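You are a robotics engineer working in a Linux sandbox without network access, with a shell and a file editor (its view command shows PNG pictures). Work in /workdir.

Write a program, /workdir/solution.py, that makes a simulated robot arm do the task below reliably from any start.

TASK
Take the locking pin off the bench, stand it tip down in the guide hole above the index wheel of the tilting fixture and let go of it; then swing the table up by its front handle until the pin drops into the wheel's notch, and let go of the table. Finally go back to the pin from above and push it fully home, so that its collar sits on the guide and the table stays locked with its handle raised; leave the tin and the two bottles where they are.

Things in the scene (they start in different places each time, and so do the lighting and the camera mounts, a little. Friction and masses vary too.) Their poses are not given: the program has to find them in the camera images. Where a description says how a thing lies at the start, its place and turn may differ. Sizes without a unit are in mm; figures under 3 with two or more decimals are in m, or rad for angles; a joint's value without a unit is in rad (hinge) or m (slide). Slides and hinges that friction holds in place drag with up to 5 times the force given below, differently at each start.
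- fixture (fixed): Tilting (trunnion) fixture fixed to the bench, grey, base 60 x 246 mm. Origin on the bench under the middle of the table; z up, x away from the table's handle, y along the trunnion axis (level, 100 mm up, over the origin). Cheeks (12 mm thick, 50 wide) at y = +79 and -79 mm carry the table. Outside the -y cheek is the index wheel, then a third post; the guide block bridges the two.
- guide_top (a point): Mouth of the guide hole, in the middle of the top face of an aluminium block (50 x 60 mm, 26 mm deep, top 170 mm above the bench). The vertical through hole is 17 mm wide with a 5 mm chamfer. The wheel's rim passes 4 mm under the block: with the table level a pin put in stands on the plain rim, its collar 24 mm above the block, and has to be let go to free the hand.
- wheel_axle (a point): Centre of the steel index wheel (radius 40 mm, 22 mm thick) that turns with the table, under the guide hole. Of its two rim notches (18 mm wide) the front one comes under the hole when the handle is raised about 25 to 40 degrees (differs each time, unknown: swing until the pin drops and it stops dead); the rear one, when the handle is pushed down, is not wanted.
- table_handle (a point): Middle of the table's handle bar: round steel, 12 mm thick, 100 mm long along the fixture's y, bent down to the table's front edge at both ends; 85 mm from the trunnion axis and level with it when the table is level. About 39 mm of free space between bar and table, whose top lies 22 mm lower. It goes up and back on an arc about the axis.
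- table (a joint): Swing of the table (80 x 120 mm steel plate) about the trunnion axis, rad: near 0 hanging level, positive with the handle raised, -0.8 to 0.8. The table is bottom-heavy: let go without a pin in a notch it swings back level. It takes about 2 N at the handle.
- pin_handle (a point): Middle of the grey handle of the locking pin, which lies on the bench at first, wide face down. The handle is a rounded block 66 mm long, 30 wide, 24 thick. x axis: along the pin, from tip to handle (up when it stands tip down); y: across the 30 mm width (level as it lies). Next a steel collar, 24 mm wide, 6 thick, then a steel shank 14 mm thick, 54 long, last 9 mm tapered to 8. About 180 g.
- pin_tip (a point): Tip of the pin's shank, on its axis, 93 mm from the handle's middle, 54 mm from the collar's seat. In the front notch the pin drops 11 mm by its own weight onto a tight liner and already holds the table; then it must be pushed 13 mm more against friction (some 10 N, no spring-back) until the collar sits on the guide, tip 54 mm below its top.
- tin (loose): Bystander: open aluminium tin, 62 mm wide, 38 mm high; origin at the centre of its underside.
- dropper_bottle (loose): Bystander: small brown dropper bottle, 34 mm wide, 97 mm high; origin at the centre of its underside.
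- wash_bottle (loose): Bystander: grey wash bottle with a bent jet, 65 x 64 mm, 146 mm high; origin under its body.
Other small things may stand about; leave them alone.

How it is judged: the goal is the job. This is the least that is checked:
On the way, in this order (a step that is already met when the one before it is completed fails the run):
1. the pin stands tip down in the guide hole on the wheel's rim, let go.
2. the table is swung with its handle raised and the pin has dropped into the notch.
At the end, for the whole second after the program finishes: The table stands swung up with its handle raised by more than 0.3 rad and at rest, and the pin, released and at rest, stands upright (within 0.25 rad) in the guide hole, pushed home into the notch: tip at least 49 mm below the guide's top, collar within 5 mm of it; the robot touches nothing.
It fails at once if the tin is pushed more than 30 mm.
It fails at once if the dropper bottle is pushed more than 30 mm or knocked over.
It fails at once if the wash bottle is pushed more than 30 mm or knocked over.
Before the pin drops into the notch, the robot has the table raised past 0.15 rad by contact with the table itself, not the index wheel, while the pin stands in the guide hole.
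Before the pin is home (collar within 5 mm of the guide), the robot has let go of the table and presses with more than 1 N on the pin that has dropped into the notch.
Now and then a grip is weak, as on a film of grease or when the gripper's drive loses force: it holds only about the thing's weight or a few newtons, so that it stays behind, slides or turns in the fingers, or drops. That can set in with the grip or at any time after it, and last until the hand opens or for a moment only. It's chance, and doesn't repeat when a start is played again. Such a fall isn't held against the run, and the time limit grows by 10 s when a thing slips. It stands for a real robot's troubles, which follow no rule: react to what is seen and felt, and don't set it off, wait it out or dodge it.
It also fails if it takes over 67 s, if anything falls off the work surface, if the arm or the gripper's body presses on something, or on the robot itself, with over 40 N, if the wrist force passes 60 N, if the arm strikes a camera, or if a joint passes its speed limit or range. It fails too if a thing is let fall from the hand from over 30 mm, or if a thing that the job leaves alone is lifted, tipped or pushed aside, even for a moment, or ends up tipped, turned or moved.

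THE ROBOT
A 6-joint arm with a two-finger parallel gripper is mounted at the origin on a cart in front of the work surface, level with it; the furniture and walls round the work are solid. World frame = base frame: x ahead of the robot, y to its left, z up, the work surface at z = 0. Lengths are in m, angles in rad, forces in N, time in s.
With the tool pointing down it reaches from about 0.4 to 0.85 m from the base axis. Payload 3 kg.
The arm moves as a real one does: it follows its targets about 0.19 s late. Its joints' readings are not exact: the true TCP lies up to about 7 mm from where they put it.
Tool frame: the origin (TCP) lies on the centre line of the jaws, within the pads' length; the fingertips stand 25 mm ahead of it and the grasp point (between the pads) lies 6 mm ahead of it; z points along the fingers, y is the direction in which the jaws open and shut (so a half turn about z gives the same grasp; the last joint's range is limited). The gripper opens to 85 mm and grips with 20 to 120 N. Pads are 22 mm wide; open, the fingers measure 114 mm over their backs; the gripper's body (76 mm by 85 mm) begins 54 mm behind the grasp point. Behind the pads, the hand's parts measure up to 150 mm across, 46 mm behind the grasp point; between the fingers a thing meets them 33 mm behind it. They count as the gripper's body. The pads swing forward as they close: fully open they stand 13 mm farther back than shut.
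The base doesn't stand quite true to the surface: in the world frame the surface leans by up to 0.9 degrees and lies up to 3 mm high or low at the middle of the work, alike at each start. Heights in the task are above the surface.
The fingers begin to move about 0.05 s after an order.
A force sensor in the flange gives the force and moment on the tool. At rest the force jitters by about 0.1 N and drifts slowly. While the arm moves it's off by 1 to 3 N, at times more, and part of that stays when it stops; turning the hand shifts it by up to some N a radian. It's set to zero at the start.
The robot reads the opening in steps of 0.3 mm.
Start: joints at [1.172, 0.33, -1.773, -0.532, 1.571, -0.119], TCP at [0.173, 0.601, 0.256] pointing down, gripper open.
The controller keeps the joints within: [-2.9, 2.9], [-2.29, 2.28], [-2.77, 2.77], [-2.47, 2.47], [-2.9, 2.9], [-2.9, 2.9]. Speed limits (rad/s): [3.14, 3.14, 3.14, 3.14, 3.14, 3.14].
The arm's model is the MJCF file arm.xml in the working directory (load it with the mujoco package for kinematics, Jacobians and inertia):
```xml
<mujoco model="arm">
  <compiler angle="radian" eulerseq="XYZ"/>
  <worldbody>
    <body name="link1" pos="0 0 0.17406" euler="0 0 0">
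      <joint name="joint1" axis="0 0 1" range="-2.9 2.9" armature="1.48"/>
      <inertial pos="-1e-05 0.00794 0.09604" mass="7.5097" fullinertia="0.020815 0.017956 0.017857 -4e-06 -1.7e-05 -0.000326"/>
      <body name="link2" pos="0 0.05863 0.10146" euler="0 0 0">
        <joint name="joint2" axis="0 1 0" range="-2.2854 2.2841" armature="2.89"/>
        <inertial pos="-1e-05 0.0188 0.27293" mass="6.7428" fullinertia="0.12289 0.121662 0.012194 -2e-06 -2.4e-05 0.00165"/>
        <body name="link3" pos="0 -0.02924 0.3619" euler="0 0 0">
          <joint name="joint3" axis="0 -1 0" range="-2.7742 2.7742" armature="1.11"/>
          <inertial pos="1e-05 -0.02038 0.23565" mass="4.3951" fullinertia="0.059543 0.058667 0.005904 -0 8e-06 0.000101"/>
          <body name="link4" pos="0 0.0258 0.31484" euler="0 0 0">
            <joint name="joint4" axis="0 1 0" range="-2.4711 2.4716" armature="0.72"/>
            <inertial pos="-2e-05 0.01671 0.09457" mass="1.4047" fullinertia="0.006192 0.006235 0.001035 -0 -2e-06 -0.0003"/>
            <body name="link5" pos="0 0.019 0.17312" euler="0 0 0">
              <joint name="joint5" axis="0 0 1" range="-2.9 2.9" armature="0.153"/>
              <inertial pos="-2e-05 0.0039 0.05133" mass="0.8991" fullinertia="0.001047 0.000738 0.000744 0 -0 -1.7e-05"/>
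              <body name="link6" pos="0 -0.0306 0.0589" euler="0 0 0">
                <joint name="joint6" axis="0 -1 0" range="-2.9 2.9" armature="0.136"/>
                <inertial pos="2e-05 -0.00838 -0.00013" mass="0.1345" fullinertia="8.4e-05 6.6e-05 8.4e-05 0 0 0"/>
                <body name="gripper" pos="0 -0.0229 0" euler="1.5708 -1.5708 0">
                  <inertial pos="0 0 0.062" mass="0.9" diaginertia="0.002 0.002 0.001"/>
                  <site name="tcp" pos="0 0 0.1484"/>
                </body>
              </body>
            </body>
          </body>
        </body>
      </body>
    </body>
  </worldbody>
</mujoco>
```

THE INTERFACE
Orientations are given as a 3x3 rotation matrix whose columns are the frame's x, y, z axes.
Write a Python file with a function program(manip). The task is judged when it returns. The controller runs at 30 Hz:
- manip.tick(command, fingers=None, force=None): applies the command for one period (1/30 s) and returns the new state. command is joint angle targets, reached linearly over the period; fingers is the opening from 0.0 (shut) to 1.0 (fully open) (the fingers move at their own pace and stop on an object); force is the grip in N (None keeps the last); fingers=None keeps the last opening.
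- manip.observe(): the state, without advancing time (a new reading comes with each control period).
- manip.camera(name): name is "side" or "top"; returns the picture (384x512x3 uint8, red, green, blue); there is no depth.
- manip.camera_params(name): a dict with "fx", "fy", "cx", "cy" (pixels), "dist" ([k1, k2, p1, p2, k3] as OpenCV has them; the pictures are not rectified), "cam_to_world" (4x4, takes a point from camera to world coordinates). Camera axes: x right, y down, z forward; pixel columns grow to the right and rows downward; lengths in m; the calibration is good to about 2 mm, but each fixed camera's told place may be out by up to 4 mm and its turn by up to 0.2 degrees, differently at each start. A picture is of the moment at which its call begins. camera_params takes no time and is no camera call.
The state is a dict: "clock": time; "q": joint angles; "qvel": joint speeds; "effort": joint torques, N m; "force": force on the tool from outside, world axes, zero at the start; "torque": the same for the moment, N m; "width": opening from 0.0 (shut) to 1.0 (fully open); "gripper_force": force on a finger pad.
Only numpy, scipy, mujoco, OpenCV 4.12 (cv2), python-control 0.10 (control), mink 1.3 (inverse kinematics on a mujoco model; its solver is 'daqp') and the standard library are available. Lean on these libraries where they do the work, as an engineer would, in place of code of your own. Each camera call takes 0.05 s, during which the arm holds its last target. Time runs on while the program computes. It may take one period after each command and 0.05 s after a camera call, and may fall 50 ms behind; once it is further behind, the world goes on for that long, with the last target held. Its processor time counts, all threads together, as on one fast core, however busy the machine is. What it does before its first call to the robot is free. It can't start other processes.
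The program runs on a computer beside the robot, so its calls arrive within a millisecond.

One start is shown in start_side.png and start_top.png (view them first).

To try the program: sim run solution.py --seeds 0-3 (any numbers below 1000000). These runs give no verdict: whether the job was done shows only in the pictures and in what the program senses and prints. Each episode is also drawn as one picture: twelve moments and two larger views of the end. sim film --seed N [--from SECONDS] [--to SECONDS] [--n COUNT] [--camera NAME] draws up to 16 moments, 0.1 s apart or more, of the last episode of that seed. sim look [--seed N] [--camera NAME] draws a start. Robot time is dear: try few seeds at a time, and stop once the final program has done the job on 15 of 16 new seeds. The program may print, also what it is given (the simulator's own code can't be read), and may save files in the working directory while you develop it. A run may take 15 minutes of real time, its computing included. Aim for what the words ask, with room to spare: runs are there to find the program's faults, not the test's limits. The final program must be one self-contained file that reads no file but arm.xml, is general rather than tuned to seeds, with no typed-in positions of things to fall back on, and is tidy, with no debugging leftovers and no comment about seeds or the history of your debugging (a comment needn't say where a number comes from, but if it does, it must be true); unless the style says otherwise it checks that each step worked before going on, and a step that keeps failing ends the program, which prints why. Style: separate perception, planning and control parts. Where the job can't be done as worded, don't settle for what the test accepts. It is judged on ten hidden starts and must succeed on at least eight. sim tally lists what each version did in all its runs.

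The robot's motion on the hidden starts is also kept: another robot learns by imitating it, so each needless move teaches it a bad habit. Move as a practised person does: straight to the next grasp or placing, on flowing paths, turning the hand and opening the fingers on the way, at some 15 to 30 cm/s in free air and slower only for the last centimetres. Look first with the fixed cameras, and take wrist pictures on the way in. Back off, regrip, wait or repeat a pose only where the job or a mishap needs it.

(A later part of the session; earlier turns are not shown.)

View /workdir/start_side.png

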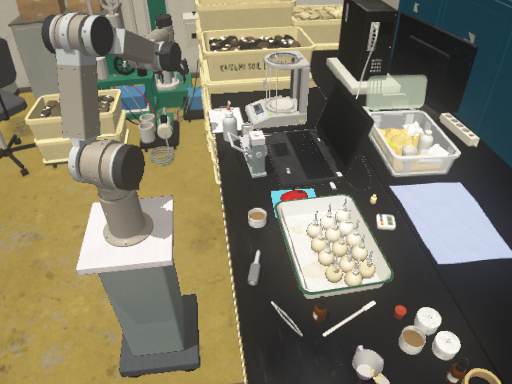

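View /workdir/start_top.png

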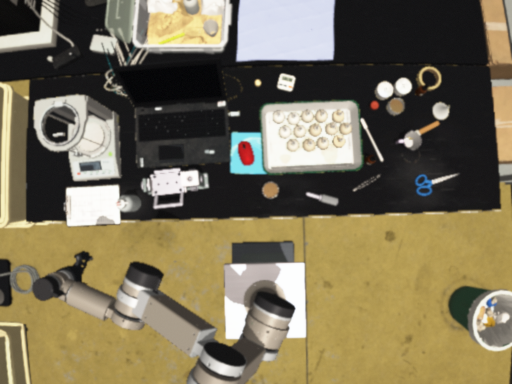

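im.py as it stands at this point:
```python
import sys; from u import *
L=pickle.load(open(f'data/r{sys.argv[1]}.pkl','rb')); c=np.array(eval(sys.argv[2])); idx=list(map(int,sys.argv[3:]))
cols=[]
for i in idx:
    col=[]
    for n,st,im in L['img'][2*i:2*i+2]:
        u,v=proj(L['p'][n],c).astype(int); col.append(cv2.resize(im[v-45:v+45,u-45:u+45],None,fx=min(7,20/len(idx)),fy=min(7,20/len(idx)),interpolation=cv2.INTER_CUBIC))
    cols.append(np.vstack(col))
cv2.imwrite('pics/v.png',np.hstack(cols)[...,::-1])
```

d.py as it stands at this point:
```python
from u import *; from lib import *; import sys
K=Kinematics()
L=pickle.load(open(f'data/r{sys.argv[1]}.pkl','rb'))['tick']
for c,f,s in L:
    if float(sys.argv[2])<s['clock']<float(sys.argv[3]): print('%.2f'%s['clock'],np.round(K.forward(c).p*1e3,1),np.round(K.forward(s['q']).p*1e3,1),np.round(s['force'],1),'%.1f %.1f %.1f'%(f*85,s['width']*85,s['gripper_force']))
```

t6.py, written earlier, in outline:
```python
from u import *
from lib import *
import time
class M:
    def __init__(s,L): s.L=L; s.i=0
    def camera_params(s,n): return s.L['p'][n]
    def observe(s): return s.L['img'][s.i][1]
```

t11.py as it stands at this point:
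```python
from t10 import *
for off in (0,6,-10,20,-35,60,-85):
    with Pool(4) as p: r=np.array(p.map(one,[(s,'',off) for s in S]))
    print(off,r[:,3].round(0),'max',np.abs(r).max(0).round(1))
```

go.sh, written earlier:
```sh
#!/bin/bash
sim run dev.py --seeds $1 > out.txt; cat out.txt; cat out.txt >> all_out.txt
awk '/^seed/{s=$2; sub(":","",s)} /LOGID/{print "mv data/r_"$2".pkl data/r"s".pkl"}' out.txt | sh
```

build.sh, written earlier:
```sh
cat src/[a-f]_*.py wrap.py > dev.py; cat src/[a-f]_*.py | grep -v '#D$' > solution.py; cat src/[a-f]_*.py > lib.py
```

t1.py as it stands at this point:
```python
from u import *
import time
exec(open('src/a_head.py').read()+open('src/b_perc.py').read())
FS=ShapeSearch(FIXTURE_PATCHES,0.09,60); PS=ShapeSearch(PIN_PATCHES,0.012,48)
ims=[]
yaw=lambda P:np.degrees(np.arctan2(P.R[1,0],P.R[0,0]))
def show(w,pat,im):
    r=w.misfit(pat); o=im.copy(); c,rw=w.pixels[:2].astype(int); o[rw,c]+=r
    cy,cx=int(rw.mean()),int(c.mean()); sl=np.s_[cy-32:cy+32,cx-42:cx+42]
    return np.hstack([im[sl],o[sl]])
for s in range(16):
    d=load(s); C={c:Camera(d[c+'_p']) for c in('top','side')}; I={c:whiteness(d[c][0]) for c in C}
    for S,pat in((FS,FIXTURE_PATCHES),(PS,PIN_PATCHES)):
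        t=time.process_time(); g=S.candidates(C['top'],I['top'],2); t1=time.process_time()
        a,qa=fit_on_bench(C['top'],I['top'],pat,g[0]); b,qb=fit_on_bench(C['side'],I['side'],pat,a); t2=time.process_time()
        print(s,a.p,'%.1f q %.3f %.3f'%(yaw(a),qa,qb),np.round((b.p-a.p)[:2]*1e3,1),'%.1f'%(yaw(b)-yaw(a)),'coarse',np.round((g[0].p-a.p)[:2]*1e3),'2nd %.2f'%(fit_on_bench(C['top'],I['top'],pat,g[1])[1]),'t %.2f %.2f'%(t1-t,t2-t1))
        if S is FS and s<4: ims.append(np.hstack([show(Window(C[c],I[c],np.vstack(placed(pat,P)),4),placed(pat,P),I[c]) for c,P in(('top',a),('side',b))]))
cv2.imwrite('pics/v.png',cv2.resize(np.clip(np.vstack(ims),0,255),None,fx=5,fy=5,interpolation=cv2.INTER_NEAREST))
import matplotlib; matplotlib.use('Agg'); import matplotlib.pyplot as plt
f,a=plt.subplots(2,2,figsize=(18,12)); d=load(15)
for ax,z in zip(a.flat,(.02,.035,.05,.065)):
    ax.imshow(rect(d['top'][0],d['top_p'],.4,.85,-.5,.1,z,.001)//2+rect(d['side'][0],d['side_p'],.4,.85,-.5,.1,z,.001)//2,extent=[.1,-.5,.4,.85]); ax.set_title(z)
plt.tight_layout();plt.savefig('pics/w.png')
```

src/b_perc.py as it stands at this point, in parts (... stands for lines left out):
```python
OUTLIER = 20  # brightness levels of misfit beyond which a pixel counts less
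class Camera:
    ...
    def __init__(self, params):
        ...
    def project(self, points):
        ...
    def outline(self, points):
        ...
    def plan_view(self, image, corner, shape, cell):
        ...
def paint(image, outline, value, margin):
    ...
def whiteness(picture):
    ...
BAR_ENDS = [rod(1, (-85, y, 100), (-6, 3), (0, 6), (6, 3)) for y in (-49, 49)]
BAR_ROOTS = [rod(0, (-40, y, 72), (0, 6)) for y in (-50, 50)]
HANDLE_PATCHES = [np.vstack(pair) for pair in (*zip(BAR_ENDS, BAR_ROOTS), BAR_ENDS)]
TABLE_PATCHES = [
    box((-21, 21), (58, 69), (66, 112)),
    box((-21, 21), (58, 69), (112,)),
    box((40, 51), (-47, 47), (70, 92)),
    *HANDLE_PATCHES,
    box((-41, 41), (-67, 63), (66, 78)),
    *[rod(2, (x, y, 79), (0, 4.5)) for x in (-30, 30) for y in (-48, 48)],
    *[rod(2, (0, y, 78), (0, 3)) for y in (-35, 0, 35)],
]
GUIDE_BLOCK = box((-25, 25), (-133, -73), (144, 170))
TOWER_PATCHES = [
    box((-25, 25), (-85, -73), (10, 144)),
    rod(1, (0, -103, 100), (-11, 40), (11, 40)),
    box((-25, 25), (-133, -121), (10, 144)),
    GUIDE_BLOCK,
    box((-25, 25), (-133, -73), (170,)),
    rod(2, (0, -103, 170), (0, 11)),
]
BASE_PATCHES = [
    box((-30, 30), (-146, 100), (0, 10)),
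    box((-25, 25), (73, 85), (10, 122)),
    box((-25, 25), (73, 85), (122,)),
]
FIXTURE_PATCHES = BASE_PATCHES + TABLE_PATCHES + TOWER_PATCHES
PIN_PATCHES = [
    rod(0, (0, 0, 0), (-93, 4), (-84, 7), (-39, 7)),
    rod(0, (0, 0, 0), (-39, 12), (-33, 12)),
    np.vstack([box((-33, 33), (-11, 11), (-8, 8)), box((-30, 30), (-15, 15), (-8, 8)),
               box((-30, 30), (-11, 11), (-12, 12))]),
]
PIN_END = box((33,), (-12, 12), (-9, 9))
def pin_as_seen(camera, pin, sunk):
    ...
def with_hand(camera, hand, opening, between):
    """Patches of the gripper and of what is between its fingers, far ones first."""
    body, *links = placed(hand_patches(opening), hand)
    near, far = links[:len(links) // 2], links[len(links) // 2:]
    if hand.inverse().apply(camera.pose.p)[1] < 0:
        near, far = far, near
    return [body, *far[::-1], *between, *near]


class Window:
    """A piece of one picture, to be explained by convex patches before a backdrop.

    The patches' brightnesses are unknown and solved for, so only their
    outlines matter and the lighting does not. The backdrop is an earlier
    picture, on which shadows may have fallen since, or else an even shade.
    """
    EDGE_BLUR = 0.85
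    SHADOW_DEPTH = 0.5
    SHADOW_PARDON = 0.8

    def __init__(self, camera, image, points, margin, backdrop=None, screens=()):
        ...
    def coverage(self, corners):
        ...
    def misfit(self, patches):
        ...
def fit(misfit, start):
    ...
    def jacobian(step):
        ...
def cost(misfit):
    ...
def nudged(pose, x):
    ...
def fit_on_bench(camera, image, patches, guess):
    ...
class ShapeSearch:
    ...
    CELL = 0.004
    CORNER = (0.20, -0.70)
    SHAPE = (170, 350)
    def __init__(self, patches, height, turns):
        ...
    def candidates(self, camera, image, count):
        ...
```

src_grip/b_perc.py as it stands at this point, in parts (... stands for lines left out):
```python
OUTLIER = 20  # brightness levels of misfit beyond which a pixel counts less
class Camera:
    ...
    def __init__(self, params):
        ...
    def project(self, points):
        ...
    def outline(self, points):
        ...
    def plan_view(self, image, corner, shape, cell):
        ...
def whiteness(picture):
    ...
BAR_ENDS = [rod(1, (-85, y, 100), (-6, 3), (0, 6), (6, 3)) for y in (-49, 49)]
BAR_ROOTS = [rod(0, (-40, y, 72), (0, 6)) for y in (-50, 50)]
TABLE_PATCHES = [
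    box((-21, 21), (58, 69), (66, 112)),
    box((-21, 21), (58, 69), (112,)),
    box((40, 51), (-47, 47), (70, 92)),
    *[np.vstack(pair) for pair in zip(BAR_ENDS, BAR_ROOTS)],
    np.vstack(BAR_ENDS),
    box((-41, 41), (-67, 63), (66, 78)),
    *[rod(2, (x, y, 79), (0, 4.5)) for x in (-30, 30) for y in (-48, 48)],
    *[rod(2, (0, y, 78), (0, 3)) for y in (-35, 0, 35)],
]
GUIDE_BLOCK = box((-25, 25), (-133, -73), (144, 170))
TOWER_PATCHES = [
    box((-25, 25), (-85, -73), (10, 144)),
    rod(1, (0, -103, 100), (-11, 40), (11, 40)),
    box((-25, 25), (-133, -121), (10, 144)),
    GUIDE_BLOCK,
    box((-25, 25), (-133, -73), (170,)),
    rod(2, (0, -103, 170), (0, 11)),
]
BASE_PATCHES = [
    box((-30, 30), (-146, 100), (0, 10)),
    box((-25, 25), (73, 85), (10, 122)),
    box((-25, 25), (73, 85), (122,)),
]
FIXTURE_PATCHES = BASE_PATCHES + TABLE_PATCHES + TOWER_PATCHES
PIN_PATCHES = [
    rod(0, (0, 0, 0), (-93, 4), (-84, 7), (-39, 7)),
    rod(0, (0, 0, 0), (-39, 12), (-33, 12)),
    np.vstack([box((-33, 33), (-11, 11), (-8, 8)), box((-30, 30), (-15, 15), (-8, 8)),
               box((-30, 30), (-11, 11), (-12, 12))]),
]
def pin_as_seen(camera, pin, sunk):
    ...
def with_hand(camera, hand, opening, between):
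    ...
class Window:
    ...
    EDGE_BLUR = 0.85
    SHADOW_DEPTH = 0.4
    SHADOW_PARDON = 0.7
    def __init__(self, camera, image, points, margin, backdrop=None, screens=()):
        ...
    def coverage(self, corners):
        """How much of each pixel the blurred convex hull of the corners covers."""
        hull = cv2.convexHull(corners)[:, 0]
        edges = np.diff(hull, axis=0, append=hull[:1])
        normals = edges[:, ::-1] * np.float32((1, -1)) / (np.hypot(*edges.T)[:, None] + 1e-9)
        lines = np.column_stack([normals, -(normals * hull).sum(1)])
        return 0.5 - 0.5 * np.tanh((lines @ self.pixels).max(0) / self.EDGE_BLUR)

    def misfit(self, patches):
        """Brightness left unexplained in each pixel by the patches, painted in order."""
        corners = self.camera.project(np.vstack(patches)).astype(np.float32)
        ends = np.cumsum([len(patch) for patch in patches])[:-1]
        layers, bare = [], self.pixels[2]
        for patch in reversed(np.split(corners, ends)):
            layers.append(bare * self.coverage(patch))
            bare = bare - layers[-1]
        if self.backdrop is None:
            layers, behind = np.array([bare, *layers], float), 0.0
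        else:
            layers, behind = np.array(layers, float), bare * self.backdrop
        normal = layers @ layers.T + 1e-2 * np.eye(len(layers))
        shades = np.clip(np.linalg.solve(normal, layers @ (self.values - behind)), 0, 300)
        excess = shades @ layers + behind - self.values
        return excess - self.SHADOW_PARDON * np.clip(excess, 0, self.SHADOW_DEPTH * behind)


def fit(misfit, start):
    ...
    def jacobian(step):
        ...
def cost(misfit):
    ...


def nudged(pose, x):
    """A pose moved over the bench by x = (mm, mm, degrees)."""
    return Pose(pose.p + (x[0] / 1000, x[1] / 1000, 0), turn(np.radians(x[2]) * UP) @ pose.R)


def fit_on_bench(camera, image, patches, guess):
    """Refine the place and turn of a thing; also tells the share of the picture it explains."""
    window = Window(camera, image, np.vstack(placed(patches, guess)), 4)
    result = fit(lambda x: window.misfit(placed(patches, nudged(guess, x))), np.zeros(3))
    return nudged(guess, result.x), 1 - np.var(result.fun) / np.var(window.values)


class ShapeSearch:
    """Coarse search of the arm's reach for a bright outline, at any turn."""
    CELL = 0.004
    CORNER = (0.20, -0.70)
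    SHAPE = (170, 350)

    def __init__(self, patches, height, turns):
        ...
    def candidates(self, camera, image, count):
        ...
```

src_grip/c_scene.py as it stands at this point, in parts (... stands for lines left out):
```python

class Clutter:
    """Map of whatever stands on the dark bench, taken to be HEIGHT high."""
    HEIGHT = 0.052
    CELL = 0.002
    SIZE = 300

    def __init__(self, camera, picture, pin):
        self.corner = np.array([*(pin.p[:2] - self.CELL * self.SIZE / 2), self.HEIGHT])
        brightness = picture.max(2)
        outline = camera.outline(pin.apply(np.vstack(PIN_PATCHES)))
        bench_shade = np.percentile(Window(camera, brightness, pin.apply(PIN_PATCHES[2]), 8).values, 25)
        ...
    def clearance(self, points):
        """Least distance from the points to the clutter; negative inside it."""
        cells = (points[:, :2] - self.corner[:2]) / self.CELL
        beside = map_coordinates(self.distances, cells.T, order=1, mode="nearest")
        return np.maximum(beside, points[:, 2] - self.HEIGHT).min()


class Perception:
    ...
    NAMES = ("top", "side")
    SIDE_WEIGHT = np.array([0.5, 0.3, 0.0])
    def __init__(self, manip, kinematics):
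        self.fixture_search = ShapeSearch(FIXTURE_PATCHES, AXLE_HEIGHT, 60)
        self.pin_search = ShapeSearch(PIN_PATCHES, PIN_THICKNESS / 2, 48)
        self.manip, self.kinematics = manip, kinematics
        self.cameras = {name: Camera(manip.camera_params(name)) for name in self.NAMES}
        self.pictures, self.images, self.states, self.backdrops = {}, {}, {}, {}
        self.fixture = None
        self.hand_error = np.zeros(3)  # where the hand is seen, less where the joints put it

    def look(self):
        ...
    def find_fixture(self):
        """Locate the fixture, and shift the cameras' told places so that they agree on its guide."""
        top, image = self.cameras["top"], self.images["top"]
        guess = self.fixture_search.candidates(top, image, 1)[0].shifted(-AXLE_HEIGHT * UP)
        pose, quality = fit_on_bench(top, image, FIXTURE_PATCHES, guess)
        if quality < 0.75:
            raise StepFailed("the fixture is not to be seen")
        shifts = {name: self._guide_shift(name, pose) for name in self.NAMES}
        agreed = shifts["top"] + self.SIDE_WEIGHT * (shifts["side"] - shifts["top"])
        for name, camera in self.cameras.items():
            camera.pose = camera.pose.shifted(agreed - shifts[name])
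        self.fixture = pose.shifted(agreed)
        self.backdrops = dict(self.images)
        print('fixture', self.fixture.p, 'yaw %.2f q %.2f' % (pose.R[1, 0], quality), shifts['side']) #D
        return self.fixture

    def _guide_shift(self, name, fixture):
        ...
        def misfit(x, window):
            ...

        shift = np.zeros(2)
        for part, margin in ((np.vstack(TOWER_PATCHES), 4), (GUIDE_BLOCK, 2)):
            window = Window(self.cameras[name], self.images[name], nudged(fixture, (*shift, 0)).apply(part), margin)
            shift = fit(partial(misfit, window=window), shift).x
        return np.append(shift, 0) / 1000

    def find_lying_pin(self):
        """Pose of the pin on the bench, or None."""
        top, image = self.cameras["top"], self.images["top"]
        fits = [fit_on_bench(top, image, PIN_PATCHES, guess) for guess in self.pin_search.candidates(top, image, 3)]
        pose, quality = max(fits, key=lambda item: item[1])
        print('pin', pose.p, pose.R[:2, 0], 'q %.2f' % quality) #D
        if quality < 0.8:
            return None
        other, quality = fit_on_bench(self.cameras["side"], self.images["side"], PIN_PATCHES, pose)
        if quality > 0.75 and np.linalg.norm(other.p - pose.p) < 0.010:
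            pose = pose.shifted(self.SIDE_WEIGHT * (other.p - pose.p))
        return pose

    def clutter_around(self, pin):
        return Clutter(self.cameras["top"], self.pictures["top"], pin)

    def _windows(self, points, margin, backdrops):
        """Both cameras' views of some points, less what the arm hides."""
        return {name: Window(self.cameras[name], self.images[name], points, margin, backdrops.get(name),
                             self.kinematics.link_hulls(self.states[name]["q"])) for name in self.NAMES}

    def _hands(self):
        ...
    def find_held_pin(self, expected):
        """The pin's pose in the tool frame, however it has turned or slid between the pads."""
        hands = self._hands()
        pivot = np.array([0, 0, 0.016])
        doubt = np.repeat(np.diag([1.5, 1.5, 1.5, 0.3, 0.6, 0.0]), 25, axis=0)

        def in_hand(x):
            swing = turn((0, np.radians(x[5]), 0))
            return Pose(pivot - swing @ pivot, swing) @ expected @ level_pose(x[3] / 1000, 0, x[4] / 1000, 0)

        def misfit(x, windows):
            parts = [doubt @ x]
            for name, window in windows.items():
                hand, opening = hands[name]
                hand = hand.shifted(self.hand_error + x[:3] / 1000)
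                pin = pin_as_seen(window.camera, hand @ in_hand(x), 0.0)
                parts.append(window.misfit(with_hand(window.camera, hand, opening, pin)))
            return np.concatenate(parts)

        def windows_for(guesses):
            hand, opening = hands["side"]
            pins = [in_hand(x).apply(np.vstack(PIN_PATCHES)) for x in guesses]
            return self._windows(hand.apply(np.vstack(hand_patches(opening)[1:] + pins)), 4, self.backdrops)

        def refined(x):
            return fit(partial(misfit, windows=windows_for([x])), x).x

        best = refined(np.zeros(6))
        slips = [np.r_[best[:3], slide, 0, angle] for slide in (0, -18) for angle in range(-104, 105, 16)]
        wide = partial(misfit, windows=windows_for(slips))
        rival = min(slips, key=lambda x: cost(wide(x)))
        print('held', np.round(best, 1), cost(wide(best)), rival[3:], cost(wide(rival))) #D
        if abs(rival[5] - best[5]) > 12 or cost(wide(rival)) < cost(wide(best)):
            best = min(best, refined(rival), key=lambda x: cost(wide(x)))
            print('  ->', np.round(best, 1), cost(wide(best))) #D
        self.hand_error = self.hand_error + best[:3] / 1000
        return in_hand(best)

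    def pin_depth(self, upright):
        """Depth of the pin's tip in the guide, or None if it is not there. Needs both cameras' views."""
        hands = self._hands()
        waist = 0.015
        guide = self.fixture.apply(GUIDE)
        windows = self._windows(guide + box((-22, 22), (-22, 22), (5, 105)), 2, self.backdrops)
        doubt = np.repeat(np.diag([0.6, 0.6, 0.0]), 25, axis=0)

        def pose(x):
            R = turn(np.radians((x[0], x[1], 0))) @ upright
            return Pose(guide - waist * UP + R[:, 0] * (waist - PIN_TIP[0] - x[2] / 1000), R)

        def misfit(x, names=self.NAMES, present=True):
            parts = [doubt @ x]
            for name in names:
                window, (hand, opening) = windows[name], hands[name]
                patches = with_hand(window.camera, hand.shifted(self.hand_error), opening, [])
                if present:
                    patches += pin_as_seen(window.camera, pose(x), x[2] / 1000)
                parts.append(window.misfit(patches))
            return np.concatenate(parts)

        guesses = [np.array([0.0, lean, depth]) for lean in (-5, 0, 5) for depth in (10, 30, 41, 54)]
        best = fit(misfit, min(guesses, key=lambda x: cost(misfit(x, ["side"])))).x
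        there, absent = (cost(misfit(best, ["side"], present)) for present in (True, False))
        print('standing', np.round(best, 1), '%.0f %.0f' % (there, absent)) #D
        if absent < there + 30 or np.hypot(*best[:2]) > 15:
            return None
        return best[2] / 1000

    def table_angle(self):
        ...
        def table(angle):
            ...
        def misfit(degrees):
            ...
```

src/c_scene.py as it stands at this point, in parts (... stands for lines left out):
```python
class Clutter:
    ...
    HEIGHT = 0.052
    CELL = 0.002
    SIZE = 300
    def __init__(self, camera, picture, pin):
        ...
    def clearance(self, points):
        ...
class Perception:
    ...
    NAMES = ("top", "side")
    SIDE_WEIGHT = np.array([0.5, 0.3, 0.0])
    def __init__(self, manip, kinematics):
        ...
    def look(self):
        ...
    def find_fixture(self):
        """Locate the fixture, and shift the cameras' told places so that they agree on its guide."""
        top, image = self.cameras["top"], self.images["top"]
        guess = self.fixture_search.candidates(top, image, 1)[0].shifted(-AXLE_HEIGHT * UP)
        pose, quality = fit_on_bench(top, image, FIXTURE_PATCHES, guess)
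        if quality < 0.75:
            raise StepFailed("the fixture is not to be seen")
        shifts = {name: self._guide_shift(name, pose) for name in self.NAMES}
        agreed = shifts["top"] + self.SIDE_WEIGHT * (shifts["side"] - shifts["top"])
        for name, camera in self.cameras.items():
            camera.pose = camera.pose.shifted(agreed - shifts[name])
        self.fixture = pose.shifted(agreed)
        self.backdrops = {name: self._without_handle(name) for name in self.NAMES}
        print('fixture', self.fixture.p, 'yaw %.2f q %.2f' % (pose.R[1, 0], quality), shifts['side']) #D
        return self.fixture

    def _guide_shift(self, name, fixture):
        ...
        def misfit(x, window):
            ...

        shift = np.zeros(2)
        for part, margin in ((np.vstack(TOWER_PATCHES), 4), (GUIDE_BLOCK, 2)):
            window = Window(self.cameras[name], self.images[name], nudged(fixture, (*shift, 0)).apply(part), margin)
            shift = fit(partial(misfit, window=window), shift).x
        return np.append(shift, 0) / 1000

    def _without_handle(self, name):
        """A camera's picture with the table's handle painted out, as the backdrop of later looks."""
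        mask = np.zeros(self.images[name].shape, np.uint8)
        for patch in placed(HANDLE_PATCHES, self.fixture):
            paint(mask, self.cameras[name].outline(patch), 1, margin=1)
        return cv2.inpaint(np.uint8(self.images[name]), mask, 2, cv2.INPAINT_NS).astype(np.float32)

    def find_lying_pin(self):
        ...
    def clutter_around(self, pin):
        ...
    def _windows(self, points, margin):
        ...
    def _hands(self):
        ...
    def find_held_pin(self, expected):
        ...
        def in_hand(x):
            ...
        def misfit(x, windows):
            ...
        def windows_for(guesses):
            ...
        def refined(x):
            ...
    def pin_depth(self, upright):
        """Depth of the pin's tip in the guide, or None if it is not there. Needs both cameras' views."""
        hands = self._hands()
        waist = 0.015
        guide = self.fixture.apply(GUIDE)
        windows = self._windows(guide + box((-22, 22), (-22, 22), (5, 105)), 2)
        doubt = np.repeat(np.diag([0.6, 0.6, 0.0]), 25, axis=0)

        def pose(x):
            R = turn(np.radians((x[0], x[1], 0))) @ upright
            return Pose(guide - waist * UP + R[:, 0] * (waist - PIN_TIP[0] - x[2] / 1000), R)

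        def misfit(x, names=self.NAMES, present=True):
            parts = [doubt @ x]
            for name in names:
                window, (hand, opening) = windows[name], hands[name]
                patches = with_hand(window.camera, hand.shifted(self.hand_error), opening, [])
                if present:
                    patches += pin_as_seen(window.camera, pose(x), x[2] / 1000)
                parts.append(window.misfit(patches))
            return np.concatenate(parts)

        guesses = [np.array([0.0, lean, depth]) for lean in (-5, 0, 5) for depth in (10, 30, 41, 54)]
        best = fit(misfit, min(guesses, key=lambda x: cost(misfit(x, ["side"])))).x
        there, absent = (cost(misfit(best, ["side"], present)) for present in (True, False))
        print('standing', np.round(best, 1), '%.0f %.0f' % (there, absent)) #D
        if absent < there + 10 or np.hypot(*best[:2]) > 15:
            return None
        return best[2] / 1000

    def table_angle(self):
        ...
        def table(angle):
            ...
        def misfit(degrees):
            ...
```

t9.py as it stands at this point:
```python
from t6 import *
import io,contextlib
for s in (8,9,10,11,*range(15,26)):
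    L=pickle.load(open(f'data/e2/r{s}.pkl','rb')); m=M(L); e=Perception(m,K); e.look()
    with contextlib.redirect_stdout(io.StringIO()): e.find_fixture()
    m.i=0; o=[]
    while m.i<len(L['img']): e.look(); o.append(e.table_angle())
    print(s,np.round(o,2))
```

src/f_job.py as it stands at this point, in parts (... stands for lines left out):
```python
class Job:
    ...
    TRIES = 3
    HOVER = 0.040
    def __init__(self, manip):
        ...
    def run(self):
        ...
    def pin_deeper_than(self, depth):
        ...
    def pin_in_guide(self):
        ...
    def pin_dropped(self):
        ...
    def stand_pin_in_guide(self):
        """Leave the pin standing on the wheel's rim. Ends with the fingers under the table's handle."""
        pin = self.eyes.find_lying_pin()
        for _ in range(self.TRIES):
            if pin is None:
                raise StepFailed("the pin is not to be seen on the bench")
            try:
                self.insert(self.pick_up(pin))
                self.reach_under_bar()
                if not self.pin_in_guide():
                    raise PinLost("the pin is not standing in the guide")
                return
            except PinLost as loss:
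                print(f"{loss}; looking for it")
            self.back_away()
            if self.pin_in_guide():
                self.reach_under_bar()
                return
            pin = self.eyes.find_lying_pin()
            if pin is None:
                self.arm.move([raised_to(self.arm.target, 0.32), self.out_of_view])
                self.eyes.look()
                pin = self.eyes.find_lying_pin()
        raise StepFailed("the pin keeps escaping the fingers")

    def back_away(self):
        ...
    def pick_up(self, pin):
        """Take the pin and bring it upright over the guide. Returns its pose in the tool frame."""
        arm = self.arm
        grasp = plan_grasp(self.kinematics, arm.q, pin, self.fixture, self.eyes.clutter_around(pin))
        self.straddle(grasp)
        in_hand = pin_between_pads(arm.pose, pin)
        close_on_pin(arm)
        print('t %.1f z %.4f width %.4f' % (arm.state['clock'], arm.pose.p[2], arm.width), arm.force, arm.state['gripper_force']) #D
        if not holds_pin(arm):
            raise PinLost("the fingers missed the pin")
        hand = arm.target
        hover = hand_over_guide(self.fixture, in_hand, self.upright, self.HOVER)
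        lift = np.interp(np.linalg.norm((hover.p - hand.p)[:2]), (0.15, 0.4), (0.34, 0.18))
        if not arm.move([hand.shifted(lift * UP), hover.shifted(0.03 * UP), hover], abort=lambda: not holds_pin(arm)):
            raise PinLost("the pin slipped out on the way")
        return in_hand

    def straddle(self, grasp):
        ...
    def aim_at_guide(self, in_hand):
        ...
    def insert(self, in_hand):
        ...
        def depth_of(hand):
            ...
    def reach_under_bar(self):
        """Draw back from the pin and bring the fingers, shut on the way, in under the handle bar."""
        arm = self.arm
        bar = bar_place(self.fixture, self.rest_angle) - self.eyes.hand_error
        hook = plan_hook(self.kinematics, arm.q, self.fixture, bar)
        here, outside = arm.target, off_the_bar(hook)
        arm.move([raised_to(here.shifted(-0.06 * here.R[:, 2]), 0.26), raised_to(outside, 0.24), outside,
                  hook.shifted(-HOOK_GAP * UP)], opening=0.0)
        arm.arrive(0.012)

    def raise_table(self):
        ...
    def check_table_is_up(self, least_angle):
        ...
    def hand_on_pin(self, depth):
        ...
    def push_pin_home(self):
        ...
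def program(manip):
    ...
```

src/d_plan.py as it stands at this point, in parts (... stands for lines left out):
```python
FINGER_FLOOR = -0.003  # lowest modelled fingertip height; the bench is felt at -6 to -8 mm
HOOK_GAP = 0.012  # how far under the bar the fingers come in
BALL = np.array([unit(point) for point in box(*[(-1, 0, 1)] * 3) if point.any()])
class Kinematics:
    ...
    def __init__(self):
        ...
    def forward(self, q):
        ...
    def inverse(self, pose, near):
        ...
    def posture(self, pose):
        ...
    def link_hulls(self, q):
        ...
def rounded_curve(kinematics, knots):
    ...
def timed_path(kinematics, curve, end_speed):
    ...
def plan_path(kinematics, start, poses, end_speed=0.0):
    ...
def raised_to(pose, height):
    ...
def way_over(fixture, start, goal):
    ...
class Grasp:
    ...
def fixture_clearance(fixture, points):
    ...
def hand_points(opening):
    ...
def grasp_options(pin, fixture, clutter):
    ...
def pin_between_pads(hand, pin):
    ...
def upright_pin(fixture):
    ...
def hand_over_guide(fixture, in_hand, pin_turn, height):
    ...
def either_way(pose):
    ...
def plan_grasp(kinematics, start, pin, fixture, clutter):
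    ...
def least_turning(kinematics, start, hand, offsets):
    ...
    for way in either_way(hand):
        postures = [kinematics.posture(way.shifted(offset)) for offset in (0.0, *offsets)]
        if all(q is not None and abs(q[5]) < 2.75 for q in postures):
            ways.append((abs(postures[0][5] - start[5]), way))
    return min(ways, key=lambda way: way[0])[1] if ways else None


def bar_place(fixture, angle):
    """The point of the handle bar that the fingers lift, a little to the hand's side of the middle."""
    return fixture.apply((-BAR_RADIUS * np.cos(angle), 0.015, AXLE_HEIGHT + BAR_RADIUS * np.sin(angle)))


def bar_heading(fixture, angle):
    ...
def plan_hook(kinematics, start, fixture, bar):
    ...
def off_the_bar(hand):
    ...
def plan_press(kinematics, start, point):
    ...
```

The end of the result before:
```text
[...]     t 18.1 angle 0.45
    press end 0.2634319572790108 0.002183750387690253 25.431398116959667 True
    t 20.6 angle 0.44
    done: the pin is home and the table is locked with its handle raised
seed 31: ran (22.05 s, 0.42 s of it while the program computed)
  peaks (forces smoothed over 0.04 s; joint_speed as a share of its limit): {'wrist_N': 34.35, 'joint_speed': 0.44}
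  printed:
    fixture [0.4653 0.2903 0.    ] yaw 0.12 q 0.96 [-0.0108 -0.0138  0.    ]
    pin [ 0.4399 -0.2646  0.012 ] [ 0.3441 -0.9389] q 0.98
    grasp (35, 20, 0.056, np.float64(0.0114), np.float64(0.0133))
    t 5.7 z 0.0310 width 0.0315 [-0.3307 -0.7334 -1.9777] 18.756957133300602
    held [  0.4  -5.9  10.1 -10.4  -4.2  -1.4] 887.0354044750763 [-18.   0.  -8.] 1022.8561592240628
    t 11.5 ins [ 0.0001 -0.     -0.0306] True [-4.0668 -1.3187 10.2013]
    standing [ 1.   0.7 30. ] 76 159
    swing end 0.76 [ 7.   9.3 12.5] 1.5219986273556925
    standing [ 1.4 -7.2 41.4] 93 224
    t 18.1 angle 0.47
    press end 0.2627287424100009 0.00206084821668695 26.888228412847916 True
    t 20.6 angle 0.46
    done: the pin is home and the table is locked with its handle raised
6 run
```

```bash
cd /workdir; grep -A16 "^seed 21: ran (18.33" all_out.txt | grep -E "standing"; python im.py 21 "(.42,.2,.22)" 0 1 2 3; python d.py 20 10.4 11
```

View /workdir/pics/v.png

```text
    standing [ 2.9 -4.3 26. ] 77 86
    the pin is not standing in the guide; looking for it
    standing [ 2.9 -4.3 26. ] 77 86
10.43 [417.8 252.8 253.7] [418.  252.3 257.3] [ 1.5 -0.3  1.8] 0.0 27.9 93.9
10.46 [417.8 252.7 252.8] [417.9 252.3 256.7] [ 2.7 -2.8  1.3] 0.0 27.9 93.0
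10.49 [417.9 252.6 251.6] [417.9 252.4 255.9] [ 2.8 -3.2  1.2] 0.0 27.9 93.0
10.53 [418.  252.5 250.7] [417.8 252.4 255.2] [ 2.9 -3.6  0.4] 0.0 29.3 29.9
10.56 [418.  252.4 249.7] [417.8 252.4 254.4] [ 2.9 -3.3  1. ] 0.0 29.5 15.1
10.59 [418.  252.4 248.8] [417.9 252.4 253.6] [ 2.7 -3.7  1.6] 0.0 29.5 11.9
10.62 [418.  252.4 247.9] [417.9 252.4 252.7] [ 2.2 -3.4  1. ] 0.0 28.4 61.9
10.66 [418.  252.4 247.1] [417.8 252.4 251.7] [ 2.6 -2.5  0.6] 0.0 27.9 93.1
10.69 [418.  252.4 246.2] [417.9 252.4 250.9] [ 2.5 -3.   0.8] 0.0 27.9 93.1
10.72 [418.  252.4 245.3] [417.9 252.4 250. ] [ 2.6 -3.1  1. ] 0.0 27.9 93.1
10.76 [418.  252.4 244.5] [417.9 252.4 249.1] [ 2.7 -3.2  1.3] 0.0 27.9 93.1
10.79 [418.  252.4 243.6] [417.9 252.4 248.2] [ 2.6 -3.1  0.9] 0.0 27.9 93.1
10.82 [418.  252.4 242.7] [417.9 252.4 247.3] [ 2.1 -3.   1.3] 0.0 27.9 93.1
10.86 [418.  252.4 241.9] [417.9 252.4 246.5] [ 2.3 -3.2  1.1] 0.0 27.9 93.1
10.89 [418.  252.4 241. ] [418.  252.5 245.8] [ 0.7 -4.  12.9] 0.0 27.9 94.1
10.93 [418.  252.4 246.9] [418.5 252.8 245.7] [ 2.4 -4.  15.2] 0.0 27.9 94.4
10.96 [418.  252.4 246.9] [418.8 252.9 245.7] [ 3.1 -4.5 14.9] 56.0 27.9 94.4
10.99 [418.  252.4 246.9] [418.8 252.9 245.7] [ 3.  -4.9  7.8] 56.0 29.5 26.3
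```

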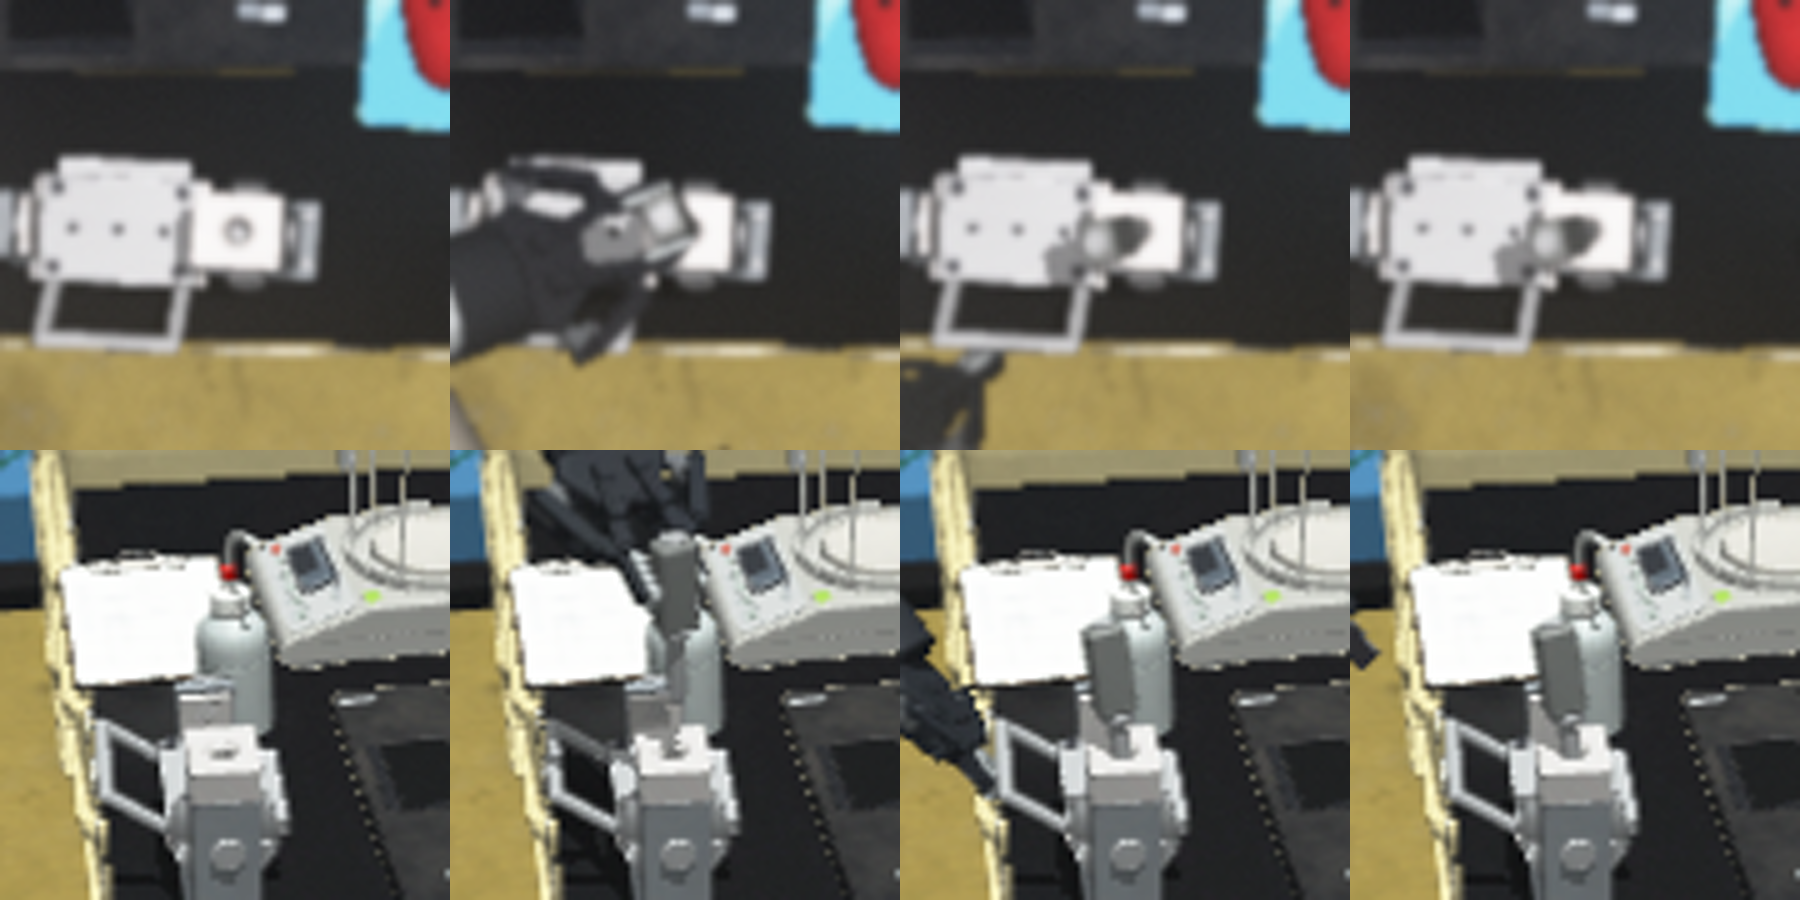

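```bash
cd /workdir; cp data/r21.pkl data/e2/r121.pkl; for s in 26 27 28 29 30 31; do cp data/r$s.pkl data/e2; done; python - <<'E'
s=open('src/b_perc.py').read()
s=s.replace("    SHADOW_PARDON = 0.8\n","").replace("self.SHADOW_PARDON","pardon").replace('''def misfit(self, patches):
        """Brightness left unexplained in each pixel by the patches, painted in order."""''','''def misfit(self, patches, pardon=0.8):
        """Brightness left unexplained in each pixel by the patches, painted in order.

        Of a darkening that a shadow could explain, the share given by pardon is left out.
        """''')
open('src/b_perc.py','w').write(s)
s=open('src/c_scene.py').read()
s=s.replace("def misfit(x, names=self.NAMES, present=True):","def misfit(x, names=self.NAMES, present=True, pardon=0.5):").replace("parts.append(window.misfit(patches))","parts.append(window.misfit(patches, pardon))")
s=s.replace('misfit(best, ["side"], present)','misfit(best, ["side"], present, 0.0)').replace("there + 10","there + 20")
s=s.replace('''        guesses = [np.array([0.0, lean, depth]) for lean in (-5, 0, 5) for depth in (10, 30, 41, 54)]''','''        guesses = [np.array([0.0, lean, depth]) for lean in (-7, 0, 7) for depth in (10, 30, 41)]''')
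a=s.index("        slips = ["); b=s.index("        self.hand_error = self.hand_error +")
s=s[:a]+'''        slips = [np.r_[best[:3], slide, -3, angle] for slide in (-6, -22) for angle in range(-108, 109, 12)]
        wide = partial(misfit, windows=windows_for(slips))
        slips.sort(key=lambda x: cost(wide(x)))
        print('held', np.round(best, 1), cost(wide(best)), slips[0][3:], cost(wide(slips[0]))) #D
        if abs(best[5]) > 4 or slips[0][5] != 0 or cost(wide(slips[0])) < cost(wide(best)):
            rival = min(map(refined, slips[:3]), key=lambda x: cost(wide(x)))
            if cost(wide(rival)) < cost(wide(best)) - 10:
                best = rival
            print('  ->', np.round(best, 1), cost(wide(best))) #D
'''+s[b:]
open('src/c_scene.py','w').write(s)
E
sh build.sh; cat > t12.py <<'E'
from t6 import *
import io,contextlib
for s in (8,9,10,11,*range(15,32),121):
    L=pickle.load(open(f'data/e2/r{s}.pkl','rb')); m=M(L); e=Perception(m,K); e.look()
    with contextlib.redirect_stdout(io.StringIO()): F=e.find_fixture()
    e.hand_error=np.array([1,-3.5,8.5])/1e3; b=io.StringIO()
    with contextlib.redirect_stdout(b):
        for k in (0,2+(s==20),3+(s==20)): m.i=2*k; e.look(); e.pin_depth(upright_pin(F))
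    print(s,b.getvalue().replace('\n',' | ').replace('standing',''))
E
export OPENBLAS_NUM_THREADS=1; python t12.py; time python t11.py
```

```text
8  [13.  -1.1 30.1] 197 2 |  [-1.7 -7.8 30.8] 111 492 |  [ 3.3 -8.4 39.6] 144 413 | 
9  [ 4.9 -3.2 30.9] 82 0 |  [ -1.9 -10.2  29.6] 107 318 |  [ 1.5 -9.  40.1] 106 380 | 
10  [ 2.4  3.3 33. ] 133 0 |  [-4.4 -8.4 30.9] 105 419 |  [ 0.5 -8.7 41.8] 101 478 | 
11  [-3.9 -4.7 37.4] 49 0 |  [ 5.6 -7.6 27.2] 99 435 |  [ 2.2 -8.1 37.8] 138 529 | 
15  [-8.   6.7 38.5] 111 1 |  [ 0.1  1.7 30.8] 118 540 |  [-1.1 -7.9 42.5] 259 694 | 
16  [ 7.  -4.3 35.7] 207 1 |  [ 0.9  0.6 31.7] 140 567 |  [ 3.1 -8.8 39.4] 146 452 | 
17  [-0.8 -6.5 35.2] 122 0 |  [ 1.6  1.5 29.4] 110 382 |  [ 4.  -8.5 36.5] 113 508 | 
18  [-1.   3.7 35.8] 224 0 |  [ 0.6  2.  29.8] 158 429 |  [ 1.8 -8.3 40.6] 177 627 | 
19  [-3.8 -9.8 36.4] 184 1 |  [ 3.  -8.3 27.7] 148 767 |  [-1.2 -8.3 42.4] 148 773 | 
20  [ 9.7  5.3 16.6] 281 1 |  [ 1.  -4.7 30.5] 105 498 |  [ 1.3 -7.2 41. ] 102 462 | 
21  [-2.9  4.5 37.4] 64 0 |  [-4.9 -6.9 33.8] 140 623 |  [-1.1 -8.2 42.5] 193 668 | 
22  [-0.4 -6.5 27. ] 44 0 |  [ 5.1 -8.6 33.2] 154 1042 |  [ 3.6 -8.6 40. ] 152 951 | 
23  [ 6.   4.5 28.8] 197 1 |  [ 0.1  1.8 29. ] 119 538 |  [-0.3 -8.2 39.3] 178 618 | 
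24  [ 1.5 12.3 16.9] 227 2 |  [ 1.4 -0.3 28.9] 113 583 |  [ 4.1 -8.6 38.8] 158 528 | 
25  [ 7.4 -2.2 34.4] 188 1 |  [ 1.3  2.1 29.9] 85 529 |  [ 0.8 -7.3 40.1] 120 483 | 
26  [-1.1 -0.2 35.6] 268 0 |  [ 0.9  1.4 30. ] 159 556 |  [ 3.2 -7.8 41.9] 139 586 | 
27  [ -0.1 -23.9  30.7] 42 6 |  [ 0.8  1.2 30.8] 103 604 |  [ 2.  -8.2 40.7] 118 538 | 
28  [-0.4  1.5 33.2] 287 0 |  [ 1.   0.8 28.5] 130 583 |  [ 2.3 -7.5 38.6] 205 781 | 
29  [ 7.  -2.5 31.7] 145 1 |  [ 0.7  1.4 28.3] 99 433 |  [ 2.7 -7.6 40. ] 83 491 | 
30  [ 0.   1.1 31. ] 167 0 |  [ 0.1  0.5 30.8] 101 647 |  [ 2.3 -8.6 42.4] 126 479 | 
31  [ 9.9 -2.1 28.5] 173 1 |  [ 0.6  0.5 30.5] 193 438 |  [ 3.  -8.3 40.7] 181 481 | 
121  [-2.9  4.5 37.4] 64 0 |  [ 1.8 -4.6 25.9] 142 600 |  [ 1.8 -4.6 25.9] 142 599 | 
0 [-2.  1. -1. -2. -2. -2. -0. -1. -0. -2. -3. -0. -1. -3. -0.] max [3.3 4.4 2.1 2.5]
6 [-2.  5. -2. -2. -6. -2. -0. -1. -0. -2. -3. -0. -1. -2. -0.] max [3.4 7.3 2.1 5.9]
-10 [-2.  1. -2. -2. -6. -2. -0. -1. -0. -2. -7. -0. -1. -3. -0.] max [5.  9.7 2.1 6.7]
20 [-2.  1. -2. -3. -3. -2. -0. -1. -0. -2. -3. -0. -1. -3. -0.] max [3.9 4.4 2.  3.4]
-35 [-2.  1. -2. -2. -2. -2. -0. -1. -0. -2. -3. -0. -1. -3. -0.] max [3.3 4.9 2.  2.8]
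60 [-2.  2. -2. -3. -2. -2. -0. -1. -0. -2. -2. -0. -1. -3. -0.] max [3.4 4.9 2.1 2.6]
-85 [-2.  1. -2. -3. -2. -2. -0. -1. -0. -2. -3. -0. -1. -2. -0.] max [3.8 4.9 2.1 2.9]

real	0m42.216s
user	2m18.762s
sys	0m1.101s
```

```bash
cd /workdir; python - <<'E'
s=open('src/b_perc.py').read()
a=s.index('def fit_on_bench'); b=s.index('class ShapeSearch')
s=s[:a]+'''def fit_on_bench(camera, image, patches, guess):
    """Refine the place and turn of a thing; also tells the share of the picture it explains."""
    window = Window(camera, image, np.vstack(placed(patches, guess)), 4)
    result = fit(lambda x: window.misfit(placed(patches, nudged(guess, x))), np.zeros(3))
    return nudged(guess, result.x), 1 - np.var(result.fun) / (np.var(window.values) + 1e-9)


'''+s[b:]
s=s.replace("1 - np.var(result.fun) / (np.var(window.values) + 1e-9)","1 - (np.var(result.fun) + 1) / (np.var(window.values) + 1)")
open('src/b_perc.py','w').write(s)
s=open('src/c_scene.py').read()
s=s.replace("        self.backdrops = {name: self._without_handle(name) for name in self.NAMES}\n","        self.backdrops = dict(self.images)\n        self._paint_out(placed(HANDLE_PATCHES, self.fixture), margin=1)\n")
a=s.index('    def _without_handle'); b=s.index('    def clutter_around')
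s=s[:a]+'''    def _paint_out(self, patches, margin):
        """Remove a thing that is going to move from the backdrops of later looks."""
        for name, backdrop in self.backdrops.items():
            mask = np.zeros(backdrop.shape, np.uint8)
            for patch in patches:
                paint(mask, self.cameras[name].outline(patch), 1, margin)
            self.backdrops[name] = cv2.inpaint(np.uint8(backdrop), mask, 2, cv2.INPAINT_NS).astype(np.float32)

    def _lying_pin_in(self, images):
        top = self.cameras["top"]
        guesses = self.pin_search.candidates(top, images["top"], 3)
        pose, quality = max((fit_on_bench(top, images["top"], PIN_PATCHES, guess) for guess in guesses),
                            key=lambda item: item[1])
        print('pin', pose.p, pose.R[:2, 0], 'q %.2f' % quality) #D
        if quality < 0.82:
            return None
        other, quality = fit_on_bench(self.cameras["side"], images["side"], PIN_PATCHES, pose)
        if quality > 0.75 and np.linalg.norm(other.p - pose.p) < 0.010:
            pose = pose.shifted(self.SIDE_WEIGHT * (other.p - pose.p))
        return pose

    def find_pin(self):
        """Pose of the pin on the bench in the first look, or None."""
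        pin = self._lying_pin_in(self.images)
        if pin is not None:
            outline = pin.apply(np.vstack(PIN_PATCHES))
            self._paint_out([outline], margin=3)
            self.clutter = Clutter(self.cameras["top"], self.pictures["top"], outline)
        return pin

    def find_lost_pin(self):
        """Pose of the pin on the bench, sought among what has changed since the first look, or None."""
        changes = {}
        for name, image in self.images.items():
            changed = cv2.dilate(np.uint8(np.abs(image - self.backdrops[name]) > 25), np.ones((3, 3)))
            for hull in self.kinematics.link_hulls(self.states[name]["q"]):
                cv2.fillConvexPoly(changed, self.cameras[name].outline(hull), 0)
            changes[name] = np.where(changed, image, np.minimum(image, self.clutter.bench_shade))
        return self._lying_pin_in(changes)

'''+s[s.index('    def _windows'):]
s=s.replace("        self.fixture = None\n","        self.fixture = self.clutter = None\n")
a=s.index('    SIZE = 300'); b=s.index('        things = ')
s=s[:a]+'''    CORNER = np.array([0.20, -0.70, HEIGHT])
    SHAPE = (340, 700)

    def __init__(self, camera, picture, pin_points):
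        brightness = picture.max(2)
        self.bench_shade = float(np.percentile(Window(camera, brightness, pin_points, 8).values, 25))
        paint(brightness, camera.outline(pin_points), 0, margin=1)
        view = camera.plan_view(brightness, self.CORNER, self.SHAPE, self.CELL)
        bright = np.uint8(view > self.bench_shade + 30)
        pin_row = int((pin_points[:, 0].min() - self.CORNER[0]) / self.CELL)
        floor_rows = np.flatnonzero(bright[:pin_row].mean(1) > 0.7)
        bright[:floor_rows.max(initial=0) + 1] = 0
'''+s[b:]
s=s.replace("self.corner[:2]","self.CORNER[:2]")
open('src/c_scene.py','w').write(s)
s=open('src/f_job.py').read()
s=s.replace("self.eyes.find_lying_pin()","self.eyes.find_pin()",1).replace("find_lying_pin","find_lost_pin").replace("self.eyes.clutter_around(pin)","self.eyes.clutter")
a=s.index("        arm.move([raised_to(here.shifted"); b=s.index("        arm.arrive(0.012)")
s=s[:a]+'''        way = away_from_pin(here)
        arm.move([*way, raised_to(outside, way[-1].p[2] - 0.03), outside, hook.shifted(-HOOK_GAP * UP)], opening=0.0)
'''+s[b:]
s=s.replace("        here, outside = arm.target, off_the_bar(hook)\n        way = away_from_pin(here)\n","        way, outside = away_from_pin(arm.target), off_the_bar(hook)\n")
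s=s.replace('''        close_on_pin(arm)
''','''        close_on_pin(arm)
''')
open('src/f_job.py','w').write(s)
s=open('src/d_plan.py').read()
s=s.replace('def bar_place','''def away_from_pin(hand):
    """Poses that draw the open fingers back from the standing pin; a steep hand has to clear its top."""
    distances = (0.06,) if hand.R[2, 2] > -0.7 else (0.06, 0.11)
    return [raised_to(hand.shifted(-distance * hand.R[:, 2]), 0.26) for distance in distances]


def bar_place''')
open('src/d_plan.py','w').write(s)
E
sh build.sh
cat > inj.py <<'E'

_t0=_M.tick
def _tick(s,c,fingers=None,force=None):
    T=LOG['tick']
    if 'k' not in LOG and force and force>80: LOG['k']=len(T)
    n=len(T)-LOG.get('k',1e9)
    if INJ[0]<=n<INJ[1]: fingers=INJ[2]/85
    return _t0(s,c,fingers,force)
_M.tick=_tick
E
r(){ sh build.sh; echo "INJ=$1" >> dev.py; cat inj.py >> dev.py; ./go.sh $2 | grep -vE "hook|LOGID"; }
r "(0,13,40)" 32; r "(8,22,30.0)" 33;  r "(10,16,42)" 34
```

```text
seed 32: ran (25.17 s, 0.53 s of it while the program computed)
  peaks (forces smoothed over 0.04 s; joint_speed as a share of its limit): {'wrist_N': 34.63, 'joint_speed': 0.6}
  printed:
    fixture [0.4228 0.3484 0.    ] yaw 0.07 q 0.93 [-0.001  -0.0064  0.    ]
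    pin [ 0.4396 -0.0426  0.012 ] [ 0.1151 -0.9934] q 0.98
    grasp (35, 20, 0.056, np.float64(0.0114), np.float64(0.014))
    t 5.0 z 0.0313 width 0.0320 [-0.2643  0.0258 -2.5343] 18.64213448818191
    the pin slipped out on the way; looking for it
    standing [ 5.9 -6.  34.1] 148 8
    pin [ 0.4437 -0.0428  0.012 ] [ 0.0929 -0.9957] q 0.98
    grasp (25, 20, 0.056, np.float64(0.0114), np.float64(0.0147))
    t 9.3 z 0.0325 width 0.0323 [-0.2025 -0.184  -1.3621] 18.663945134030655
    held [ 3.   1.4  9.2 -0.8 -1.4 -2.6] 1046.5293388335394 [-6. -3.  0.] 1090.5404429628034
    t 14.7 ins [ 0.0004  0.0001 -0.0287] True [-3.9965 -0.1911  8.0864]
    standing [ 0.4  2.1 30.1] 104 495
    swing end 0.77 [ 6.4  6.6 10.1] 2.138436638969808
    standing [ 0.5 -8.4 39.9] 112 506
    t 21.2 angle 0.46
    press end 0.26316030876280616 0.0018150077413014998 27.56374878957062 True
    t 23.8 angle 0.45
    done: the pin is home and the table is locked with its handle raised
seed 32 drawn, picture: /workdir/pics/film_55_32.png
1 run
seed 33: ran (31.83 s, 0.37 s of it while the program computed)
  peaks (forces smoothed over 0.04 s; joint_speed as a share of its limit): {'wrist_N': 34.08, 'joint_speed': 0.46}
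  printed:
    fixture [0.4259 0.2789 0.    ] yaw 0.04 q 0.93 [-0.0011 -0.0077  0.    ]
    pin [ 0.4338 -0.1055  0.012 ] [-0.4587 -0.8886] q 0.98
    grasp (35, 0, 0.056, np.float64(0.013), np.float64(0.0177))
    t 5.2 z 0.0236 width 0.0293 [-0.4361  0.2841 -2.3871] 24.66541439294815
    the pin slipped out on the way; looking for it
    standing [  2.1  -4.1 -38.9] 47 47
    pin [ 0.4388 -0.092   0.012 ] [-0.1845 -0.9828] q 0.69
    pin [ 0.434  -0.1141  0.012 ] [-0.1899 -0.9818] q 0.98
    grasp (35, 7, 0.056, np.float64(0.0124), np.float64(0.0164))
    t 15.8 z 0.0265 width 0.0307 [-0.6907  0.119  -2.2767] 19.27761925966479
    held [ 1.5 -4.   8.4 -9.  -2.9 -3. ] 1033.4901863329756 [-6. -3.  0.] 1079.1215821526268
    t 21.3 ins [-0.001  0.002 -0.03 ] True [-3.4163  0.6887 10.6383]
    standing [ 2.2 -3.  24.7] 109 442
    swing end 0.78 [ 6.9  7.7 11.1] 2.5762031034957915
    standing [ 0.  -8.8 40.6] 102 507
    t 27.9 angle 0.47
    press end 0.263102014780915 0.0018984543415021538 26.603302336895954 True
    t 30.4 angle 0.46
    done: the pin is home and the table is locked with its handle raised
seed 33 drawn, picture: /workdir/pics/film_56_33.png
1 run
seed 34: ran (13.12 s, 0.42 s of it while the program computed)
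  peaks (forces smoothed over 0.04 s; joint_speed as a share of its limit): {'wrist_N': 4.37, 'joint_speed': 0.33}
  printed:
    fixture [0.4417 0.3165 0.    ] yaw 0.18 q 0.96 [ 0.0041 -0.0007  0.    ]
    pin [ 0.4526 -0.2351  0.012 ] [-0.206  -0.9786] q 0.96
    grasp (35, 20, 0.056, np.float64(0.0114), np.float64(0.0127))
    t 5.6 z 0.0314 width 0.0315 [-0.4683  0.4434 -2.1458] 18.71659391093999
    the pin slipped out on the way; looking for it
    standing [-2.  -6.5 34.9] 159 9
    pin [ 0.4605 -0.2478  0.012 ] [-0.5571 -0.8304] q 0.82
    pin [ 0.4612 -0.2462  0.012 ] [-0.5587 -0.8294] q 0.89
    grasp (15, 20, 0.05, np.float64(0.0084), np.float64(0.0085))
    stopped: the arm cannot reach [ 0.4   -0.111  0.27 ]
seed 34 drawn, picture: /workdir/pics/film_57_34.png
1 run
```

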